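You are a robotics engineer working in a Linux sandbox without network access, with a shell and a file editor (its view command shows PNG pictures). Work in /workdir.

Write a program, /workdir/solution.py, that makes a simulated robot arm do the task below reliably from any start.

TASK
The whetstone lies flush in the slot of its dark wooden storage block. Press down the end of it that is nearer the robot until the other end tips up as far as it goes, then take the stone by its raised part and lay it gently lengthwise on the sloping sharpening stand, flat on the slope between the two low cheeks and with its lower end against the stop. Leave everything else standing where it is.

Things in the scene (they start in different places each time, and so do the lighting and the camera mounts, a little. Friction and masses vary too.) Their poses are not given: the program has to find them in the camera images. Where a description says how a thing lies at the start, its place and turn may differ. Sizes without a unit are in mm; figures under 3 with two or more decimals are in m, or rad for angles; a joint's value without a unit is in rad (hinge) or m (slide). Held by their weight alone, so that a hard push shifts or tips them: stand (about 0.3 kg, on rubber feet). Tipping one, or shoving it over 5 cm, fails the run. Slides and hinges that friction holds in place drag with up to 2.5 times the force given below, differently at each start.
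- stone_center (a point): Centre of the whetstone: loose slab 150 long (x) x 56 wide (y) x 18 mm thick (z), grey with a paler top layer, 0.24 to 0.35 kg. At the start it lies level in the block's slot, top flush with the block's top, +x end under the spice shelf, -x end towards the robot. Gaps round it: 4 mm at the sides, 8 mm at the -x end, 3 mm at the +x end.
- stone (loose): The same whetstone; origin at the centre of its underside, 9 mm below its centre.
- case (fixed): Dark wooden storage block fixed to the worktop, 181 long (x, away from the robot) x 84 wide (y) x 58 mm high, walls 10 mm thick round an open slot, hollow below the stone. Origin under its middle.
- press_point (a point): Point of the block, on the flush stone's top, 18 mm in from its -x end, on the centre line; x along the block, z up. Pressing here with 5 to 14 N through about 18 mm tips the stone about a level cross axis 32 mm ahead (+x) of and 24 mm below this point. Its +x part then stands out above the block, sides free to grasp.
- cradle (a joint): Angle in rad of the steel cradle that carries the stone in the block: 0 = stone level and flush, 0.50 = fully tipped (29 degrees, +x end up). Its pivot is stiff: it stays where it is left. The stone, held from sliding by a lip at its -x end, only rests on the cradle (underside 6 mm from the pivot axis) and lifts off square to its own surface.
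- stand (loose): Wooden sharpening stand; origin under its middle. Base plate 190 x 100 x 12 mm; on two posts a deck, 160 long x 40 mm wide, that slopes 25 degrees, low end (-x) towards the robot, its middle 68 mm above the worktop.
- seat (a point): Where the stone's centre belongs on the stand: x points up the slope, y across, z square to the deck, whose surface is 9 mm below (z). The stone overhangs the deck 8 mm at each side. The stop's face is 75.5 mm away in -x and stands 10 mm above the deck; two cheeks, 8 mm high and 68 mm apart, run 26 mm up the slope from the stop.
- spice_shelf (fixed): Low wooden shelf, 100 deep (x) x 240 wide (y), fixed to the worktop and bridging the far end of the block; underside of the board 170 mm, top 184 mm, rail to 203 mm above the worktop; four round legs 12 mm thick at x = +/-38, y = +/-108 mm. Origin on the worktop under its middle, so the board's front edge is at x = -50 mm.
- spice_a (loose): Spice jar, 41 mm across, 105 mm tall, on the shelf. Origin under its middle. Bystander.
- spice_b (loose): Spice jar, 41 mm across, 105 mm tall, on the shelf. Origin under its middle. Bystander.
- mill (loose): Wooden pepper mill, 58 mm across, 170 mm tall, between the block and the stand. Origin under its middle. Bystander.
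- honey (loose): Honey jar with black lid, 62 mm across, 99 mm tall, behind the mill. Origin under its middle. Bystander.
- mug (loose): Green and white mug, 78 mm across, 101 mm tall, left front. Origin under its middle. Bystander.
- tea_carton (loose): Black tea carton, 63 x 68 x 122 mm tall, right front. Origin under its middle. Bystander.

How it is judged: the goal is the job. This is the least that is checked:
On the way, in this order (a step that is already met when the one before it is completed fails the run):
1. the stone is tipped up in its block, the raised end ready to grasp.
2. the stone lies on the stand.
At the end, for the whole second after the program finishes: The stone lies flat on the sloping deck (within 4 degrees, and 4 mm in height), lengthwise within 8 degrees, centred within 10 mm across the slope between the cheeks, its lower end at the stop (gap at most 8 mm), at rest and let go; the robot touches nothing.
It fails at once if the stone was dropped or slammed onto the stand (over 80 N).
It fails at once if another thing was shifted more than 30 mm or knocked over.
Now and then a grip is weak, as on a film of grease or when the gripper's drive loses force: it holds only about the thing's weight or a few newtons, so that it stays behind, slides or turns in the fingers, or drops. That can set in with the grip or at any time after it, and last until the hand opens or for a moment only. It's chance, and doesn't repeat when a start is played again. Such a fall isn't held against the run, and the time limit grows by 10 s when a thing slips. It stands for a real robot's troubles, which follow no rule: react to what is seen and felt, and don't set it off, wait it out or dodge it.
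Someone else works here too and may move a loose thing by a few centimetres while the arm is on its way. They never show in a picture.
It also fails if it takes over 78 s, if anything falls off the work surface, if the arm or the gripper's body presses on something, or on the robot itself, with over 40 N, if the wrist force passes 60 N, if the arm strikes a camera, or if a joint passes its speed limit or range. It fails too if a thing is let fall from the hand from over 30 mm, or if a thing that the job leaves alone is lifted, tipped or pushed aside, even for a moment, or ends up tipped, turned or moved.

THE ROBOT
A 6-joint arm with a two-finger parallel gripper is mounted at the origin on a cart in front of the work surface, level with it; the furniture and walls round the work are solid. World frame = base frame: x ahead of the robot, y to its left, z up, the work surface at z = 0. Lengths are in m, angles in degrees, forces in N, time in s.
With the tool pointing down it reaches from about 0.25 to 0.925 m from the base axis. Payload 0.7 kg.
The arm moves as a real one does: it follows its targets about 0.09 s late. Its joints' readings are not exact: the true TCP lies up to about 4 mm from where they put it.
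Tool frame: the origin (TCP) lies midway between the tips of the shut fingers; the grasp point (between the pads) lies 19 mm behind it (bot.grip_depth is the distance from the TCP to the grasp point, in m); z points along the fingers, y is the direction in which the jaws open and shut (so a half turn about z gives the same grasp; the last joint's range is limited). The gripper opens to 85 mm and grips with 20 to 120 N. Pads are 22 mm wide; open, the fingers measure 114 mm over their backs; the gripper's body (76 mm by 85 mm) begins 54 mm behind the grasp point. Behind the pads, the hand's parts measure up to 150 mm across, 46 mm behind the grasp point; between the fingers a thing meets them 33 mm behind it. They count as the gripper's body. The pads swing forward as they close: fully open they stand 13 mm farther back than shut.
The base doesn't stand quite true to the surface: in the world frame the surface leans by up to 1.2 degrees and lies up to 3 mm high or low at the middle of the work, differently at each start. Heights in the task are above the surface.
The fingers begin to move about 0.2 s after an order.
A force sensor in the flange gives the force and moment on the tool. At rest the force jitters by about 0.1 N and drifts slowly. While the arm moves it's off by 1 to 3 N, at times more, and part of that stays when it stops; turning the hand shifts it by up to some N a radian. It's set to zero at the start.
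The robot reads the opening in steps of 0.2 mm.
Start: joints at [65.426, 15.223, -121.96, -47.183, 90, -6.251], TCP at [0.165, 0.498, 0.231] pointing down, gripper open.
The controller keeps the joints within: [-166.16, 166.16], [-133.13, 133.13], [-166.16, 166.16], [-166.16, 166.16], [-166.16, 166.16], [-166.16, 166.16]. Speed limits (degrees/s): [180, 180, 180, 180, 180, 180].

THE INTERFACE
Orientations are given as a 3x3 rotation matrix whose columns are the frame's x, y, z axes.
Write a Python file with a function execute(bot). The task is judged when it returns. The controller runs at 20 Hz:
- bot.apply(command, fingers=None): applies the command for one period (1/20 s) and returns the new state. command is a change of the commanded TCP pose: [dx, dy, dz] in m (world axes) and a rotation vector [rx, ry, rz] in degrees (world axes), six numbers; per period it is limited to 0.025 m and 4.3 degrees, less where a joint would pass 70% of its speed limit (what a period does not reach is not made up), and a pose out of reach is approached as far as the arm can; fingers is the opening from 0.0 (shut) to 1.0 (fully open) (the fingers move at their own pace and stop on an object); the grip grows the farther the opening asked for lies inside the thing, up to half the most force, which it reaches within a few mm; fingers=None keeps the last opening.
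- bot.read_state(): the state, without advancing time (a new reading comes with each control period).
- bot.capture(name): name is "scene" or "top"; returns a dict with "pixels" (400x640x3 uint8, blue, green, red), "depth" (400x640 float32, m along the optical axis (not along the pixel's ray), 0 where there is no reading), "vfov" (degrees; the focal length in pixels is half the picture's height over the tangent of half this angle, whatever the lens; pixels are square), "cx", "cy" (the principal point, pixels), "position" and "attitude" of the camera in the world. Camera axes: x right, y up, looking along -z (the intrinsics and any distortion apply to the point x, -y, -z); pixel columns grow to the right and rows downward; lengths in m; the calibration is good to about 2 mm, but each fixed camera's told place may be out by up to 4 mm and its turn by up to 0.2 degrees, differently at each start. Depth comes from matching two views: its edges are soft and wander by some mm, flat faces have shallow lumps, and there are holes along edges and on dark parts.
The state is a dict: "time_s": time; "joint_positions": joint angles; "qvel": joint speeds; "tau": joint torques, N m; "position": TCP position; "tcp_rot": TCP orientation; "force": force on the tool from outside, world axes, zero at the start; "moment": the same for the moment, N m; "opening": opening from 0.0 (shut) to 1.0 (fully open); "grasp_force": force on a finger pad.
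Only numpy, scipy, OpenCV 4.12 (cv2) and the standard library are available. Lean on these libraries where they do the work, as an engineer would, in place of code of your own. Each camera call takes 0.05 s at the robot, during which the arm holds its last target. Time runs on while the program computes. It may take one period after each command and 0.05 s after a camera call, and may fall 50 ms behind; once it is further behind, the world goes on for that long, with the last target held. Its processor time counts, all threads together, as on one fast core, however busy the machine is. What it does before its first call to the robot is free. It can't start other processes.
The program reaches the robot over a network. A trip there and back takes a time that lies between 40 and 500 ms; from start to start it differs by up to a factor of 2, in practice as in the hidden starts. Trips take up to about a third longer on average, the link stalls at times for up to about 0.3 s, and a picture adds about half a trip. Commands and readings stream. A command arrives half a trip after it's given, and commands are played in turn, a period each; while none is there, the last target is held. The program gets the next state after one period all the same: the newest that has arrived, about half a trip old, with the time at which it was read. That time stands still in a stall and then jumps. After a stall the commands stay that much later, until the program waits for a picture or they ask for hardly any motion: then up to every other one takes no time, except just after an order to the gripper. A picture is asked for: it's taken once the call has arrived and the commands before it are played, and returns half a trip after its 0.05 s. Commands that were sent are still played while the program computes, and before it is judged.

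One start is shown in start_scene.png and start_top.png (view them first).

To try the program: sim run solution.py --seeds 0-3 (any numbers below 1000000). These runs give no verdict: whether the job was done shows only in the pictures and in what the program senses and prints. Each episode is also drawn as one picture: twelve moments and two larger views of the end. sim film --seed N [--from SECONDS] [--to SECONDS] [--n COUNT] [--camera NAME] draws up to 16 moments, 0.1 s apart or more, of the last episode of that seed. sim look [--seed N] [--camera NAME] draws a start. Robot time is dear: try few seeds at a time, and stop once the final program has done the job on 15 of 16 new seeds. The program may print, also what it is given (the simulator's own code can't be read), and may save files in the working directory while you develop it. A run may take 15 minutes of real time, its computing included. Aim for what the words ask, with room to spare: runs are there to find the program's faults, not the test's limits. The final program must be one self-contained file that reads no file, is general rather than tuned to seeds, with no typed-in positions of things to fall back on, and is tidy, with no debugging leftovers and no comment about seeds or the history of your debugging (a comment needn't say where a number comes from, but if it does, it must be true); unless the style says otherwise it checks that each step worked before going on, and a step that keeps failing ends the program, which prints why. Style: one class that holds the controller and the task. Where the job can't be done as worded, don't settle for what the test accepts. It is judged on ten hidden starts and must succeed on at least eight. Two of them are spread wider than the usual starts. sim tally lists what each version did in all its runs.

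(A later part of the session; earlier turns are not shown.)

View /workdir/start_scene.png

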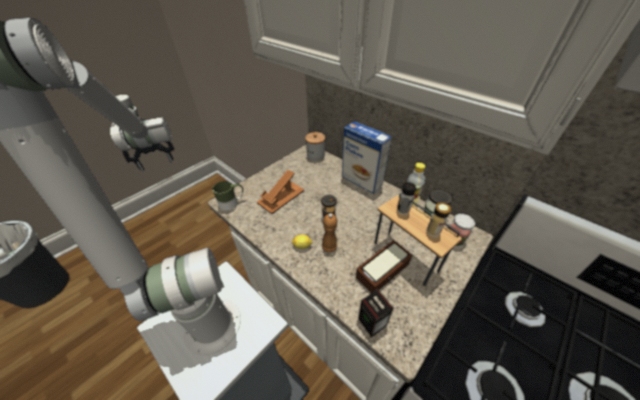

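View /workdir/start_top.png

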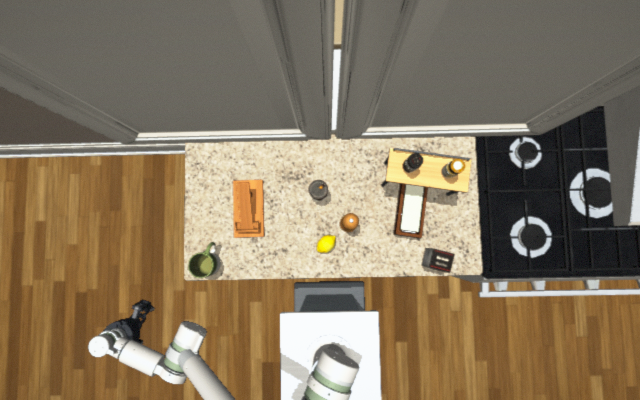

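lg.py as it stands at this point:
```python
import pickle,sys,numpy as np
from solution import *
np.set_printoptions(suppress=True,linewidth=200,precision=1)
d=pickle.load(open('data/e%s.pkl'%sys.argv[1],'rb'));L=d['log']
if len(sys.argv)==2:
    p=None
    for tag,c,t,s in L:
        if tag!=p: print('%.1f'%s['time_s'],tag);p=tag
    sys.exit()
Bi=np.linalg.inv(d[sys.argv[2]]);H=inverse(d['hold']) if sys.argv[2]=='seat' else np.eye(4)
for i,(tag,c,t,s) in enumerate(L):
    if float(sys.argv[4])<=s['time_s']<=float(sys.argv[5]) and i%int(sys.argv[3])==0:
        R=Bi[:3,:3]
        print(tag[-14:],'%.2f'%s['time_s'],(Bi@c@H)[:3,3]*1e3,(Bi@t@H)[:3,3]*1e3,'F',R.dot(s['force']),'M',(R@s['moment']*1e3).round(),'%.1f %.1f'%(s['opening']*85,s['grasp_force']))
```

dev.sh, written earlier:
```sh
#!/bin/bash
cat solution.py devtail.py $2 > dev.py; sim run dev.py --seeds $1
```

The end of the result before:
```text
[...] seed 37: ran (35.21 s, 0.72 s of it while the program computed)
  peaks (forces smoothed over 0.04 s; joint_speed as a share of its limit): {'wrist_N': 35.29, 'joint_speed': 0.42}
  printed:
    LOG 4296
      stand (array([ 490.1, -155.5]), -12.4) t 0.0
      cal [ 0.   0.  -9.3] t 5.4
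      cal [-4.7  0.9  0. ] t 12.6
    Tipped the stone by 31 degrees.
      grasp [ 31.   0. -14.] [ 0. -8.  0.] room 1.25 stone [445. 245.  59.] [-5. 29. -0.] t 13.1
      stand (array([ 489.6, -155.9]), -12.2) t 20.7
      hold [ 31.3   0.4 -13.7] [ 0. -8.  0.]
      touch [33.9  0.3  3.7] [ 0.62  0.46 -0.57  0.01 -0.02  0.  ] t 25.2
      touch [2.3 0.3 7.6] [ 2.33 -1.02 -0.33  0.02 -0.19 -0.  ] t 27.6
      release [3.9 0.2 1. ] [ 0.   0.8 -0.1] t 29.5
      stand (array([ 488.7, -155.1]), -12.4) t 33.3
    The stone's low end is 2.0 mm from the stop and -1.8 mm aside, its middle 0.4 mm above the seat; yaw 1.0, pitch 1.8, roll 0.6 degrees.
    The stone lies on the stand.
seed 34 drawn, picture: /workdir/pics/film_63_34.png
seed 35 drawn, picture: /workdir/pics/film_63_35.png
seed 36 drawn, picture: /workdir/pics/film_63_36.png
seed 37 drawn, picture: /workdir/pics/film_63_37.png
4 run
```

```bash
cd /workdir && cat > pk.py <<'E'
import pickle,sys,numpy as np
for k in sys.argv[1:]:
    L=pickle.load(open('data/e%s.pkl'%k,'rb'))['log'];o={}
    for tag,c,t,s in L:
        key='/'.join(tag.split('/')[:2]);o[key]=max(o.get(key,0),np.linalg.norm(s['force']))
    print(k,{a.split('/')[-1]:round(float(b)) for a,b in o.items() if b>9})
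E
python3 pk.py 54899 16587 46117 4296; python3 lg.py 4296 seat 1 27.5 30.3
```

```text
54899 {'probe': 13, 'press': 31, 'feel_slot': 17, 'set_fingers': 11}
16587 {'probe': 11, 'press': 24, 'feel_slot': 19, 'set_down': 12, 'set_fingers': 16}
46117 {'probe': 12, 'press': 26, 'feel_slot': 16}
4296 {'probe': 15, 'press': 35, 'feel_slot': 17, 'set_down': 21, 'set_fingers': 24}
op/probe/probe 27.52 [ 2.  -0.6  6.8] [ 3.3 -0.3  7.1] F [ 3.6  4.1 -4.6] M [102. 121.  75.] 54.5 65.5
op/probe/probe 27.56 [ 3.8 -0.6  6.8] [ 3.3 -0.3  7.2] F [ 3.5  3.7 -4.6] M [132.  92.  51.] 54.5 65.5
stand/set_down 27.62 [ 3.8 -0.6  6.5] [ 3.2 -0.3  7.3] F [ 4.7  4.2 -4.6] M [ 140. -101.   16.] 54.5 65.5
stand/set_down 27.67 [ 3.8 -0.6  6.1] [ 3.2 -0.3  7.3] F [ 4.9  3.9 -4.5] M [ 155. -153.    4.] 54.5 65.5
stand/set_down 27.71 [ 3.9 -0.6  5.8] [ 3.2 -0.3  7.3] F [ 4.9  3.8 -4.3] M [ 161. -175.    5.] 54.5 65.5
stand/set_down 27.76 [ 3.9 -0.6  5.5] [ 2.8 -0.3  7.1] F [ 6.   3.2 -3.6] M [  21. -301.   93.] 54.5 65.6
stand/set_down 27.82 [ 3.9 -0.6  5.2] [ 2.  -0.2  6.5] F [ 6.8  3.7 -3.4] M [ 103. -320.   39.] 54.5 65.7
stand/set_down 27.85 [ 3.9 -0.6  4.8] [ 1.9 -0.2  6.2] F [ 6.7  3.7 -2.6] M [ 155. -330.    3.] 54.5 65.7
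stand/set_down 27.91 [ 4.  -0.6  4.9] [ 1.9 -0.2  5.5] F [ 6.5  4.2 -3.6] M [ 192. -224.  -21.] 54.5 65.7
stand/set_down 27.97 [ 4.  -0.6  4.6] [ 1.9 -0.5  4.9] F [ 5.8  4.5 -3.2] M [ 209. -177.  -43.] 54.5 65.6
stand/set_down 28.02 [ 4.  -0.6  4.4] [ 1.9 -0.6  4.4] F [ 6.5  4.9 -3. ] M [ 277. -287. -104.] 54.5 65.6
stand/set_down 28.06 [ 4.1 -0.6  4.3] [ 2.  -0.8  3.9] F [ 5.8  5.1 -4.2] M [ 342. -262. -155.] 54.5 65.6
stand/set_down 28.12 [ 4.1 -0.6  4.2] [ 2.  -1.3  3.7] F [ 3.4  3.9 -4.1] M [212. -62. -63.] 54.5 65.5
stand/set_down 28.17 [ 4.1 -0.6  4.1] [ 2.1 -1.6  3.8] F [ 2.1  3.3 -4.6] M [101. 141.  35.] 54.5 65.5
stand/set_down 28.22 [ 4.1 -0.6  4. ] [ 2.2 -1.7  3.8] F [ 1.2  4.  -4.4] M [101. 253.  40.] 54.5 65.5
stand/set_down 28.27 [ 4.1 -0.6  3.8] [ 2.4 -1.8  3.9] F [ 1.2  3.2 -4.2] M [107. 244.  38.] 54.5 65.5
stand/set_down 28.32 [ 4.1 -0.6  3.6] [ 2.8 -2.   4. ] F [ 0.9  3.1 -4.1] M [ 63. 233.  44.] 54.5 65.5
stand/set_down 28.37 [ 4.1 -0.6  3.4] [ 3.1 -1.8  4. ] F [ 1.5  3.4 -4. ] M [ 86. 242.  71.] 54.5 65.5
stand/set_down 28.41 [ 4.1 -0.6  3.2] [ 3.4 -1.6  4. ] F [ 1.6  3.7 -4.2] M [106. 236.  50.] 54.5 65.5
stand/set_down 28.46 [ 4.1 -0.6  3. ] [ 3.7 -1.4  4. ] F [ 1.9  3.5 -4.3] M [104. 227.  62.] 54.5 65.5
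stand/set_down 28.51 [ 4.1 -0.6  2.8] [ 4.  -1.1  4. ] F [ 1.3  3.7 -3.7] M [ 87. 244.  52.] 54.5 65.5
stand/set_down 28.55 [ 4.1 -0.6  2.6] [ 4.2 -0.9  4. ] F [ 2.   3.6 -3.8] M [ 88. 241.  51.] 54.5 65.5
stand/set_down 28.62 [ 4.1 -0.6  2.4] [ 4.4 -0.7  3.9] F [ 1.3  3.2 -3.9] M [ 95. 238.  49.] 54.5 65.5
stand/set_down 28.67 [ 4.1 -0.6  2.2] [ 4.6 -0.6  3.9] F [ 0.8  3.6 -4.4] M [ 91. 249.  44.] 54.5 65.5
stand/set_down 28.72 [ 4.1 -0.6  2. ] [ 4.8 -0.5  3.9] F [ 1.4  3.5 -5. ] M [116. 244.  47.] 54.5 65.5
stand/set_down 28.76 [ 4.1 -0.6  1.8] [ 4.9 -0.5  3.9] F [ 1.1  3.4 -4.1] M [ 99. 233.  50.] 54.5 65.5
stand/set_down 28.80 [ 4.1 -0.6  1.6] [ 5.1 -0.4  3.9] F [ 1.3  3.8 -4.5] M [112. 229.  49.] 54.5 65.5
stand/set_down 28.87 [ 4.1 -0.6  1.4] [ 5.3 -0.4  3.8] F [ 1.   3.5 -4.3] M [ 95. 236.  40.] 54.5 65.5
stand/set_down 28.92 [ 4.1 -0.6  1.2] [ 5.3 -0.4  3.7] F [ 1.4  3.5 -4.2] M [ 97. 246.  38.] 54.5 65.5
stand/set_down 28.97 [ 4.1 -0.6  1. ] [ 5.2 -0.4  3.3] F [ 1.2  3.8 -4. ] M [ 95. 235.  47.] 54.5 65.5
stand/set_down 29.02 [ 4.1 -0.6  0.8] [ 5.1 -0.4  2.9] F [ 1.8  3.3 -4.1] M [ 83. 245.  61.] 54.5 65.5
stand/set_down 29.05 [ 4.1 -0.6  0.6] [ 5.  -0.4  2.6] F [ 2.3  3.9 -3.1] M [ 66. 284.  70.] 54.5 65.5
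stand/set_down 29.12 [ 4.1 -0.6  0.4] [ 4.9 -0.4  2.1] F [ 2.5  4.1 -2.1] M [ 70. 356.  70.] 54.5 65.7
stand/set_down 29.17 [ 4.1 -0.6  0.5] [ 4.9 -0.4  1.8] F [ 2.8  3.4 -0.8] M [ 54. 415.  78.] 54.5 65.8
stand/set_down 29.22 [ 4.2 -0.6  0.4] [ 4.8 -0.4  1.6] F [ 3.   3.9 -0.1] M [ 85. 468.  42.] 54.5 65.9
stand/set_down 29.26 [ 4.2 -0.6  0.3] [ 4.8 -0.4  1.4] F [3. 4. 0.] M [ 99. 531.  29.] 54.5 65.9
stand/set_down 29.32 [ 4.2 -0.6  0.2] [ 4.9 -0.4  1.2] F [3.6 4.3 0.6] M [ 91. 502.  45.] 54.5 66.0
stand/set_down 29.36 [ 4.2 -0.6  0.1] [ 4.8 -0.4  0.8] F [4.4 3.9 1.8] M [ 47. 542.  62.] 54.5 66.1
stand/set_down 29.42 [ 4.2 -0.6  0. ] [ 4.8 -0.4  0.6] F [ 1.7  5.3 14.6] M [  73. 1227.    8.] 54.5 67.5
stand/set_down 29.46 [ 4.2 -0.6  1. ] [ 4.8 -0.4  0.6] F [ 1.4  5.4 20.6] M [  92. 1409.  -28.] 54.5 68.0
aw/set_fingers 29.50 [ 4.2 -0.6  1. ] [ 4.8 -0.4  0.6] F [ 0.5  5.6 22.9] M [ 114. 1535.  -38.] 54.5 68.4
aw/set_fingers 29.56 [ 4.2 -0.6  1. ] [ 4.8 -0.4  0.6] F [ 0.8  5.9 22.8] M [ 136. 1508.  -40.] 54.5 68.5
aw/set_fingers 29.62 [ 4.2 -0.6  1. ] [ 4.8 -0.4  0.7] F [ 3.2  4.7 12.3] M [ -0. 782.  12.] 54.5 67.6
aw/set_fingers 29.66 [ 4.2 -0.6  1. ] [ 4.8 -0.4  0.8] F [ 3.1  4.3 11.9] M [  4. 756.  34.] 54.5 67.4
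aw/set_fingers 29.72 [ 4.2 -0.6  1. ] [ 4.8 -0.4  0.8] F [ 3.   4.5 12.2] M [  5. 749.  23.] 54.5 67.4
aw/set_fingers 29.77 [ 4.2 -0.6  1. ] [ 4.7 -0.4  0.7] F [ 3.5  4.5 -0.1] M [120. 352.  52.] 55.0 40.7
aw/set_fingers 29.82 [ 4.2 -0.6  1. ] [ 3.9 -0.3  0.2] F [ 2.3  4.1 -1.6] M [119. 188.  61.] 61.5 0.0
aw/set_fingers 29.87 [ 4.2 -0.6  1. ] [ 3.8 -0.2  0.1] F [ 2.3  4.2 -1.7] M [ 84. 171.  59.] 68.6 0.0
aw/set_fingers 29.91 [ 4.2 -0.6  1. ] [ 3.7 -0.2  0.1] F [ 2.7  4.6 -1.7] M [ 87. 165.  58.] 74.2 0.0
aw/set_fingers 29.97 [ 4.2 -0.6  1. ] [ 3.6 -0.2  0.1] F [ 3.1  4.4 -1.4] M [ 95. 153.  60.] 75.9 0.0
aw/set_fingers 30.01 [ 4.2 -0.6  1. ] [ 3.5 -0.2  0. ] F [ 2.8  4.2 -1.3] M [ 84. 157.  72.] 76.1 0.0
aw/set_fingers 30.07 [ 4.2 -0.6  1. ] [ 3.6 -0.2  0.1] F [ 2.9  4.6 -1.7] M [ 99. 167.  50.] 76.1 0.0
aw/set_fingers 30.12 [ 4.2 -0.6  1. ] [ 3.8 -0.2  0.4] F [ 2.8  4.2 -2. ] M [109. 160.  63.] 76.1 0.0
withdraw/move 30.17 [ 4.4 -0.6  2.2] [ 4.  -0.3  0.6] F [ 3.4  4.2 -1.4] M [ 94. 149.  80.] 76.1 0.0
withdraw/move 30.21 [ 4.7 -0.6  4.4] [ 4.2 -0.3  0.8] F [ 3.4  4.5 -1.7] M [102. 151.  85.] 76.1 0.0
withdraw/move 30.26 [ 5.1 -0.6  7.7] [ 4.3 -0.3  1. ] F [ 3.7  4.2 -2. ] M [ 99. 153.  83.] 76.1 0.0
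```

```bash
cd /workdir && cat inj.py; ./dev.sh 29-32 inj.py
```

```text

_step=Dev.step
def _inj(s,pose=None,fingers=None):
    if s.log and 'carry_to_stand' in s.log[-1][0] and not hasattr(s,'t_inj'):
        s.t_inj=s.state['time_s']+0.1+3.6*((s.block[0,3]*1e4)%1);s.done=False
    if hasattr(s,'t_inj') and not s.done and s.state['time_s']>s.t_inj:
        s.done=True;fingers=WIDTH/85;print('  INJECT at',round(s.state['time_s'],1),(s.hand()[:3,3]*1e3).round())
    elif getattr(s,"done",0)==1 and s.state["time_s"]>s.t_inj+DUR: s.done=2;fingers=GRIP/STROKE
    _step(s,pose,fingers)
Dev.step=_inj
WIDTH=55.8;DUR=.45
seed 29: ran (49.56 s, 0.99 s of it while the program computed)
  peaks (forces smoothed over 0.04 s; joint_speed as a share of its limit): {'wrist_N': 25.69, 'joint_speed': 0.46}
  printed:
    LOG 39192
      stand (array([454.4, 261.5]), -3.2) t 0.0
      cal [0.  0.  8.6] t 4.6
      cal [0.6 3.  0. ] t 11.4
    Tipped the stone by 30 degrees.
      grasp [ 31.   0. -14.] [ 0. -8.  0.] room 1.25 stone [ 429. -196.   59.] [-12.  29.   0.] t 12.0
      INJECT at 19.6 [426. 264. 246.]
      stand (array([454.4, 261.7]), -3.4) t 19.9
    The stone has shifted in the fingers.
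      hold [ 28.5   0.  -13.4] [  0. -20.   0.]
      touch [33.5  0.3  4.5] [-0.06  0.04 -0.32  0.    0.01 -0.01] t 24.9
    The stone did not meet the deck.
    The stone slipped out of the hand.
      release [54.7  0.2 54.2] [-0.   4.3  0. ] t 25.9
      stand (array([455. , 261.5]), -3.0) t 28.9
    The stone's low end is -186.9 mm from the stop and -5.6 mm aside, its middle 13.8 mm above the seat; yaw 4.2, pitch -25.5, roll -4.4 degrees.
    The stone is not seated; taking it again.
      grasp [  0.   0. -10.] [ 0. -0.  0.] room 1.08 stone [273. 271.   9.] [ 1. -0.  0.] t 29.6
      stand (array([454.8, 261.8]), -3.2) t 35.9
      hold [ 0.   0.  -9.7] [ 0. -0.  0.]
      touch [33.9  0.3  5.3] [-0.33 -0.8   0.52  0.04 -0.04 -0.  ] t 40.3
      touch [4.3 0.3 9.4] [ 3.17 -0.65  1.36 -0.02 -0.49  0.08] t 42.8
      release [6.  0.4 4.1] [-0.   1.1  0.1] t 44.6
      stand (array([450.6, 261.7]), -3.3) t 47.7
    The stone's low end is 1.5 mm from the stop and 2.6 mm aside, its middle 0.6 mm above the seat; yaw -0.2, pitch -0.4, roll -4.1 degrees.
    The stone lies on the stand.
seed 30: ran (62.8 s, 0.67 s of it while the program computed)
  peaks (forces smoothed over 0.04 s; joint_speed as a share of its limit): {'wrist_N': 41.75, 'joint_speed': 0.45}
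  printed:
    LOG 55981
      stand (array([451.1, 116.8]), -11.1) t 0.0
      cal [ 0.   0.  -5.9] t 6.1
      cal [1.7 3.9 0. ] t 14.1
    Tipped the stone by 30 degrees.
      grasp [ 31.   0. -14.] [ 0. -8.  0.] room 1.25 stone [ 543. -182.   59.] [ 1. 29.  0.] t 14.6
      INJECT at 19.9 [ 537. -113.  240.]
      stand (array([450.5, 117.3]), -11.4) t 22.2
    The stone has shifted in the fingers.
      hold [27.7  0.  -0.7] [180. -85. 180.]
      touch [16.5  0.4 38.8] [-0.02 -0.38  1.42  0.04  0.06  0.01] t 27.4
    An early touch: the stone has turned in the fingers.
      touch [31.2  0.2  8.7] [ 1.07 -0.43  0.67  0.01  0.01 -0.01] t 29.7
      touch [28.6 -0.9  8.4] [ 1.08 -0.61 -0.2   0.   -0.02 -0.04] t 31.1
    The stone met a cheek; moving it over.
      touch [21.3 -5.1  9.5] [ 0.76 -0.31 -0.24  0.01 -0.01 -0.05] t 32.9
      touch [ 0.1 -3.7 10.6] [ 0.99 -0.42  0.8   0.02 -0.02 -0.04] t 36.2
      release [ 0.7 -2.9  7.1] [0.1 1.1 0. ] t 37.2
      stand (array([450.4, 117. ]), -11.1) t 40.9
    The stone's low end is -111.2 mm from the stop and -4.2 mm aside, its middle 10.7 mm above the seat; yaw -0.2, pitch -1.4, roll -3.2 degrees.
    The stone is not seated; taking it again.
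      grasp [ -2.   0. -13.] [  0. -26.   0.] room 0.96 stone [343. 134.  39.] [-11.  24.   0.] t 41.9
      stand (array([450.5, 117.7]), -11.3) t 48.5
      hold [ -2.1   0.  -13.2] [  0. -26.   0.]
      touch [33.9  0.3  2.9] [-0.17 -0.84 -0.33 -0.02  0.01  0.04] t 53.2
      touch [3.2 0.3 6.8] [ 2.17 -0.81  0.58 -0.08 -0.25  0.08] t 55.7
      release [5.  0.5 0.5] [-0.   1.1  0.1] t 57.6
      stand (array([449.2, 117. ]), -11.1) t 60.8
    The stone's low end is 0.9 mm from the stop and -1.2 mm aside, its middle -1.2 mm above the seat; yaw 0.1, pitch -0.0, roll -5.2 degrees.
    The stone lies on the stand.
seed 31: ran (32.51 s, 0.63 s of it while the program computed)
  peaks (forces smoothed over 0.04 s; joint_speed as a share of its limit): {'wrist_N': 35.25, 'joint_speed': 0.37}; upsets: ['stand was moved 18 mm at 20.2 s']
  printed:
    LOG 7284
      stand (array([ 465.4, -358.3]), -9.4) t 0.0
      cal [ 0.   0.  -3.4] t 4.5
      cal [-3.9  0.4  0. ] t 11.9
    Tipped the stone by 31 degrees.
      grasp [ 31.   0. -14.] [  0. -16.   0.] room 1.11 stone [548. 261.  59.] [-4. 29.  0.] t 12.4
      INJECT at 19.5 [ 513. -220.  244.]
      stand (array([ 466. , -340.2]), -9.4) t 20.5
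    The stone has shifted in the fingers.
      hold [37.5  0.  -2.8] [180. -86. 180.]
      touch [ 7.3  0.3 51.5] [-0.26 -0.12 -0.33 -0.01 -0.    0.01] t 24.6
    An early touch: the stone has turned in the fingers.
      touch [34.5 -0.3 10.4] [ 2.12  0.08  1.24  0.01  0.36 -0.01] t 27.1
    The stone met a cheek; moving it over.
      touch [40.   4.5  8.8] [ 7.85 -0.53 11.65 -0.04  2.29  0.24] t 28.0
    The stone met a cheek; moving it over.
      touch [44.3  1.6  7.8] [ 4.37 -0.54  7.94  0.    1.57 -0.07] t 28.9
    The stone met a cheek; moving it over.
      touch [47.8 -3.7  7.4] [ 2.22 -0.17  5.11  0.03  1.    0.01] t 29.9
    The stone met a cheek; moving it over.
    The stone did not reach the stop.
    Stopped: there is no free way for the hand
seed 32: ran (54.88 s, 1.33 s of it while the program computed)
  peaks (forces smoothed over 0.04 s; joint_speed as a share of its limit): {'wrist_N': 38.99, 'joint_speed': 0.42}
  printed:
    LOG 61298
      stand (array([ 519.4, -166.5]), 4.8) t 0.0
      cal [ 0.   0.  -0.1] t 3.9
      cal [-1.6 -2.6  0. ] t 11.3
    Tipped the stone by 30 degrees.
      grasp [ 31.   0. -14.] [ 0. -8.  0.] room 1.25 stone [455. 255.  59.] [13. 29.  0.] t 11.8
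      INJECT at 16.9 [462. 253. 167.]
    The stone slipped out of the hand.
      release [ 33.3 411.9 194.9] [7.  3.8 3.4] t 17.7
      stand (array([ 519.5, -166.5]), 4.9) t 20.4
    The stone's low end is -25.9 mm from the stop and 414.9 mm aside, its middle -11.1 mm above the seat; yaw 8.8, pitch -4.9, roll 0.8 degrees.
    The stone is not seated; taking it again.
      touch [-101.5  413.    29.4] [ 1.22 -0.62 12.22 -0.26  0.91  0.13] t 25.3
      touch [-113.9  411.1   35.3] [ 1.4  -0.21  0.37  0.01 -0.12  0.01] t 29.9
      touch [-106.4  392.1   31.8] [-0.49  0.15 -0.64  0.06 -0.05 -0.05] t 32.1
      cal [0.  0.1 0. ] t 32.5
    Tipped the stone by 32 degrees.
      grasp [ 31.   0. -14.] [ 0. -8.  0.] room 1.25 stone [455. 255.  59.] [13. 29.  0.] t 33.1
      stand (array([ 519.3, -167. ]), 5.1) t 40.6
      hold [ 31.3   2.  -13.7] [ 0. -8.  0.]
      touch [33.9  0.2  4.8] [ 0.57  1.36 -1.71  0.    0.04  0.02] t 45.1
      touch [1.2 0.3 8.7] [ 1.64  0.79  0.62  0.05 -0.34 -0.  ] t 47.9
      release [2.8 0.1 2.6] [ 0.   0.8 -0.1] t 49.3
      stand (array([ 517.6, -166.9]), 4.6) t 53.0
    The stone's low end is 0.3 mm from the stop and -0.0 mm aside, its middle 0.1 mm above the seat; yaw -0.1, pitch -1.8, roll 0.6 degrees.
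    The stone lies on the stand.
seed 29 drawn, picture: /workdir/pics/film_67_29.png
seed 30 drawn, picture: /workdir/pics/film_67_30.png
seed 31 drawn, picture: /workdir/pics/film_67_31.png
seed 32 drawn, picture: /workdir/pics/film_67_32.png
4 run
```

```bash
cd /workdir && sim film --seed 30 --from 19 --to 39 --n 16; sim film --seed 31 --from 19 --to 32 --n 16
```

```text
picture: /workdir/pics/part_1_30.png
picture: /workdir/pics/part_2_31.png
```

View /workdir/pics/part_1_30.png

View /workdir/pics/part_2_31.png

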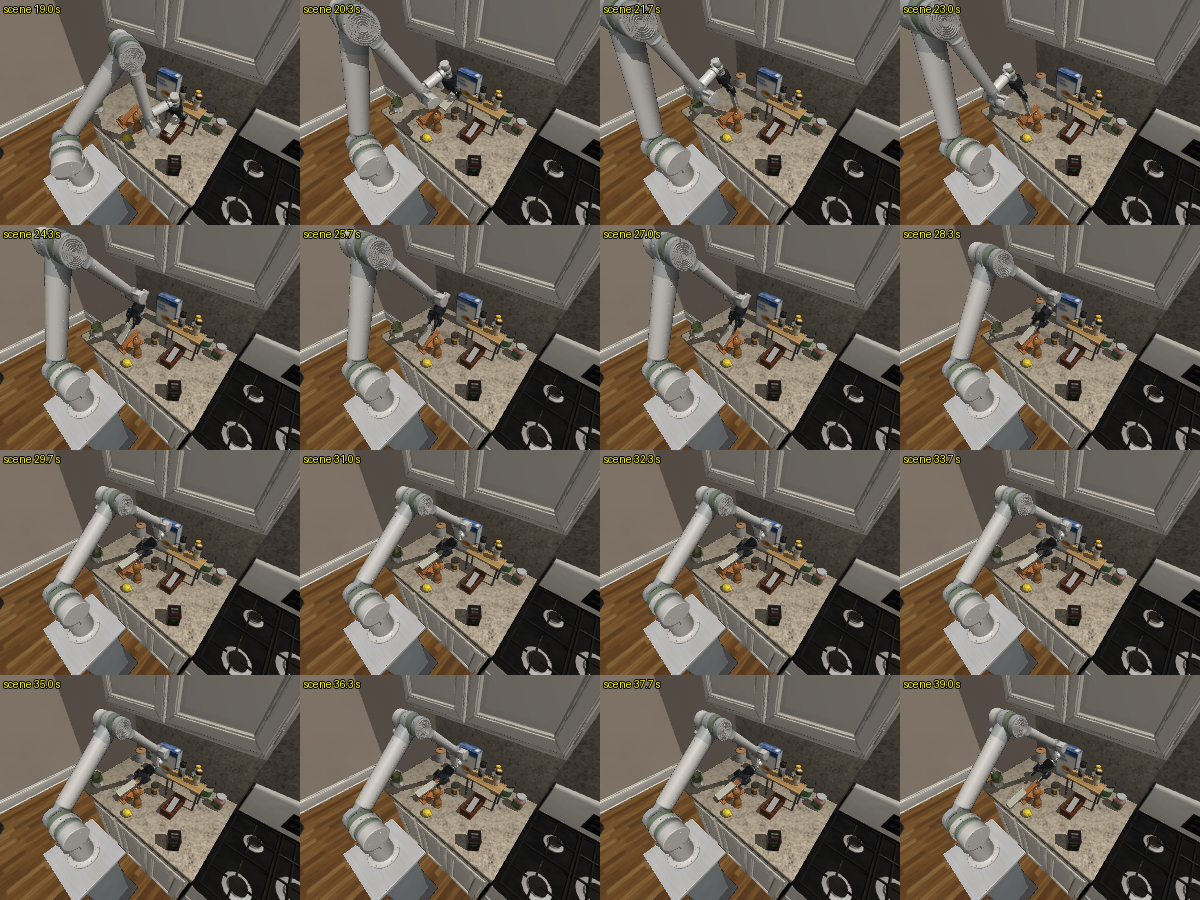

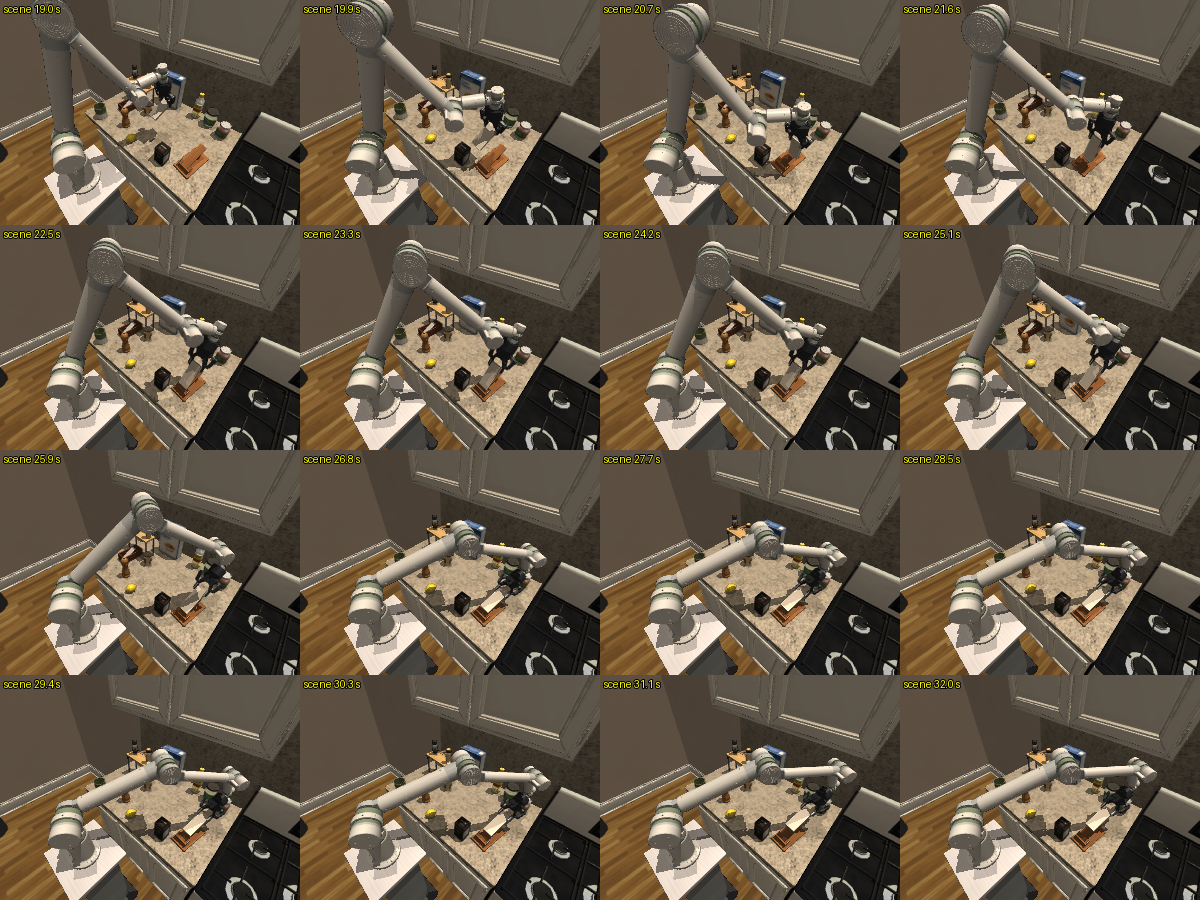

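```bash
cd /workdir && python3 lg.py 39192 seat 2 19.3 25.5 | cut -c1-170
```

```text
_to_stand/move 19.36 [ 53.2  -0.1 173.9] [ 73.  -26.4 202.8] F [ 0.7 -4.6 -2.5] M [ 128.  267. -164.] 54.5 66.2
_to_stand/move 19.47 [ 43.8  -0.1 153.8] [ 65.   -8.4 198. ] F [-0.5 -6.4 -1.5] M [ 125.  373. -170.] 54.5 66.2
_to_stand/move 19.57 [ 38.6  -0.1 142.6] [ 58.9   0.3 183.1] F [ 2.1 -7.2 -0.4] M [ 146.  205. -162.] 54.5 66.2
o_stand/settle 19.68 [ 37.6  -0.1 140.4] [ 47.9   0.4 161.6] F [ 1.  -7.4 -1.4] M [  43.  287. -160.] 54.5 66.2
o_stand/settle 19.77 [ 37.6  -0.1 140.4] [ 40.8   0.2 147.9] F [-0.3 -6.8 -2.2] M [  54.  279. -137.] 54.5 66.2
o_stand/settle 19.87 [ 37.6  -0.1 140.4] [ 38.2   0.3 142.5] F [ 0.5 -7.2 -1.6] M [  56.  253. -153.] 54.5 66.2
_to_stand/move 20.47 [ 38.   -0.1 139.4] [ 38.4   0.4 141.4] F [ 2.6 -6.4  0.3] M [ 106.  198. -160.] 55.9 0.7
_to_stand/move 20.57 [ 40.   -0.1 134.4] [ 38.4   0.4 141.3] F [ 3.  -7.1  1.9] M [  59.  159. -150.] 55.9 0.0
_to_stand/move 20.66 [ 43.7  -0.  125.4] [ 37.3   0.5 139.6] F [ 2.2 -6.9  1. ] M [  74.  215. -152.] 55.9 0.0
_to_stand/move 20.77 [ 47.8  -0.  115.4] [ 38.6   0.7 133.3] F [ 1.2 -7.8  1.7] M [  72.  201. -148.] 55.2 0.0
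_to_stand/move 20.86 [ 51.9   0.  105.4] [ 43.1   1.  125.2] F [ 2.4 -6.8  1. ] M [  60.  180. -150.] 42.8 0.0
_to_stand/move 20.96 [56.   0.  95.4] [ 47.7   0.7 115. ] F [ 2.4 -7.4  1.1] M [  58.  163. -155.] 35.9 0.0
_to_stand/move 21.06 [60.1  0.1 85.4] [ 52.2   0.4 104.6] F [ 2.8 -6.1  1.9] M [  55.  149. -135.] 35.9 0.0
_to_stand/move 21.15 [64.2  0.1 75.4] [56.2  0.3 95.4] F [ 1.  -7.   1.6] M [  46.  149. -146.] 35.9 0.0
_to_stand/move 21.27 [68.3  0.1 65.4] [61.1  0.3 83.8] F [ 1.3 -5.9  1.1] M [  47.  121. -151.] 35.9 0.0
_to_stand/move 21.36 [72.4  0.2 55.4] [64.9  0.3 74.7] F [ 1.5 -6.8  0.3] M [  41.  148. -159.] 35.9 0.0
_to_stand/move 21.46 [74.4  0.2 45.5] [69.1  0.4 64.7] F [ 1.2 -6.9  0.9] M [  41.  103. -145.] 35.9 0.0
_to_stand/move 21.52 [73.   0.2 35.6] [71.8  0.4 58.1] F [ 0.7 -7.6  1. ] M [  40.   96. -137.] 35.9 0.0
_to_stand/move 21.67 [70.   0.2 28.8] [74.4  0.2 44. ] F [ 1.2 -6.   0.6] M [  54.   66. -147.] 35.9 0.0
_to_stand/move 21.76 [68.7  0.2 25.9] [72.9 -0.1 38.5] F [ 2.2 -7.4  1.2] M [  37.  108. -136.] 35.9 0.0
e/probe/settle 22.12 [68.7  0.2 25.9] [70.5  1.3 26.1] F [ 1.9 -6.9  0.8] M [  41.   90. -145.] 35.9 0.0
e/probe/settle 22.23 [68.7  0.2 25.9] [69.9  1.1 26. ] F [ 1.7 -6.9  0.3] M [  36.  101. -143.] 35.9 0.0
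wn/probe/probe 22.32 [68.7  0.2 24.9] [69.3  0.8 25.9] F [ 2.5 -7.1  0.9] M [  35.  100. -164.] 35.9 0.0
wn/probe/probe 22.43 [68.7  0.2 23.9] [68.9  0.7 25.8] F [ 2.  -7.1  0.9] M [  41.  105. -150.] 35.9 0.0
wn/probe/probe 22.53 [68.7  0.2 21.9] [69.1  0.7 25.9] F [ 1.2 -7.6  0.6] M [  55.  114. -158.] 35.9 0.0
wn/probe/probe 22.63 [68.7  0.2 19.9] [69.4  0.5 25.1] F [ 2.4 -6.5  0.9] M [  31.  103. -155.] 35.9 0.0
wn/probe/probe 22.73 [68.7  0.2 17.9] [68.6  0.  22.9] F [ 1.4 -5.9  0.6] M [  33.  108. -134.] 35.9 0.0
wn/probe/probe 22.82 [68.7  0.2 15.9] [67.5 -0.3 20.3] F [ 0.5 -7.2  0.4] M [  38.  109. -152.] 35.9 0.0
wn/probe/probe 22.92 [68.7  0.2 13.9] [66.8 -0.5 18.2] F [ 2.4 -7.5 -0.3] M [  29.  118. -154.] 35.9 0.0
wn/probe/probe 23.02 [68.7  0.2 11.9] [67.6 -0.2 16. ] F [ 1.7 -7.2  0.3] M [  45.  110. -151.] 35.9 0.0
wn/probe/probe 23.12 [68.7  0.2 10.5] [68.2  0.1 14. ] F [ 1.5 -7.2  1.5] M [  49.   77. -146.] 35.9 0.0
wn/probe/probe 23.23 [68.7  0.2  9.7] [68.5  0.2 12.1] F [ 1.8 -7.5 -0.1] M [  46.  106. -170.] 35.9 0.0
wn/probe/probe 23.33 [68.7  0.2  8.9] [68.5  0.3 10.6] F [ 0.8 -6.8  0.6] M [  34.   96. -156.] 35.9 0.0
wn/probe/probe 23.43 [68.7  0.2  8.1] [68.8  0.4 10. ] F [ 1.1 -7.1  1.3] M [  42.   97. -148.] 35.9 0.0
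wn/probe/probe 23.52 [68.7  0.2  7.3] [68.9  0.4  9.4] F [ 1.2 -7.4  0.4] M [  46.   99. -144.] 35.9 0.0
wn/probe/probe 23.62 [68.7  0.2  6.5] [68.9  0.5  8.6] F [ 1.3 -6.7  0.3] M [  37.  101. -150.] 35.9 0.0
wn/probe/probe 23.72 [68.7  0.2  5.7] [68.9  0.5  7.8] F [ 1.2 -7.1  0.2] M [  35.  106. -154.] 35.9 0.0
wn/probe/probe 23.83 [68.7  0.2  4.9] [68.9  0.5  6.9] F [ 1.6 -7.1  0.6] M [  38.   94. -144.] 35.9 0.0
wn/probe/probe 23.93 [68.7  0.2  4.1] [69.   0.5  6.1] F [ 1.6 -6.6  1.8] M [  40.   76. -141.] 35.9 0.0
wn/probe/probe 24.03 [68.7  0.2  3.3] [69.   0.5  5.2] F [ 1.2 -7.6  0.6] M [  31.   98. -149.] 35.9 0.0
wn/probe/probe 24.13 [68.7  0.2  2.5] [69.   0.5  4.4] F [ 1.3 -7.4  1. ] M [  41.   84. -148.] 35.9 0.0
wn/probe/probe 24.23 [68.7  0.2  1.7] [69.   0.5  3.6] F [ 1.8 -6.8  0.8] M [  33.  101. -142.] 35.9 0.0
wn/probe/probe 24.33 [68.7  0.2  0.9] [69.   0.5  2.8] F [ 1.4 -6.4  0.3] M [  33.  103. -138.] 35.9 0.0
wn/probe/probe 24.42 [68.7  0.2  0.1] [69.   0.5  2.2] F [ 2.1 -7.3  0.8] M [  42.  108. -145.] 35.9 0.0
wn/probe/probe 24.52 [68.7  0.2 -0.7] [69.   0.5  1.3] F [ 1.8 -7.   1.1] M [  24.  108. -133.] 35.9 0.1
wn/probe/probe 24.62 [68.7  0.2  4.5] [69.1  0.5  0.8] F [ 0.6 -8.   7.2] M [-321.  638. -134.] 35.9 3.4
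probe/come_off 24.73 [68.7  0.2  4.5] [69.7  0.6  0.5] F [ 1.1 -9.3 10.2] M [-617.  563.  -53.] 35.9 4.9
probe/come_off 24.82 [68.7  0.2  4.5] [69.9  0.5  1.5] F [ 1.6 -8.3  0.4] M [  31.   92. -166.] 35.9 0.0
_on_stand/move 24.92 [69.   0.2  5.3] [70.3  0.5  2.6] F [ 1.8 -7.3  0.6] M [  45.  110. -160.] 35.9 0.0
_on_stand/move 25.02 [71.   0.2  9.4] [70.5  0.4  3.2] F [ 1.2 -6.8 -0.2] M [  36.  132. -143.] 35.9 0.0
_on_stand/move 25.13 [74.4  0.2 16.8] [70.6  0.1  4.7] F [ 1.9 -6.9 -0.7] M [  49.  116. -155.] 35.9 0.0
_on_stand/move 25.23 [78.3  0.2 25.1] [71.7 -0.3  8.8] F [ 1.3 -7.3  0.6] M [  39.  100. -147.] 35.9 0.0
_on_stand/move 25.33 [82.1  0.2 33.3] [74.2 -1.  17. ] F [ 1.1 -6.4 -0.5] M [  30.  121. -149.] 35.9 0.0
_on_stand/move 25.43 [85.9  0.2 41.6] [76.7 -1.7 24.9] F [ 2.  -5.7 -0.5] M [  25.  132. -133.] 35.9 0.0
```

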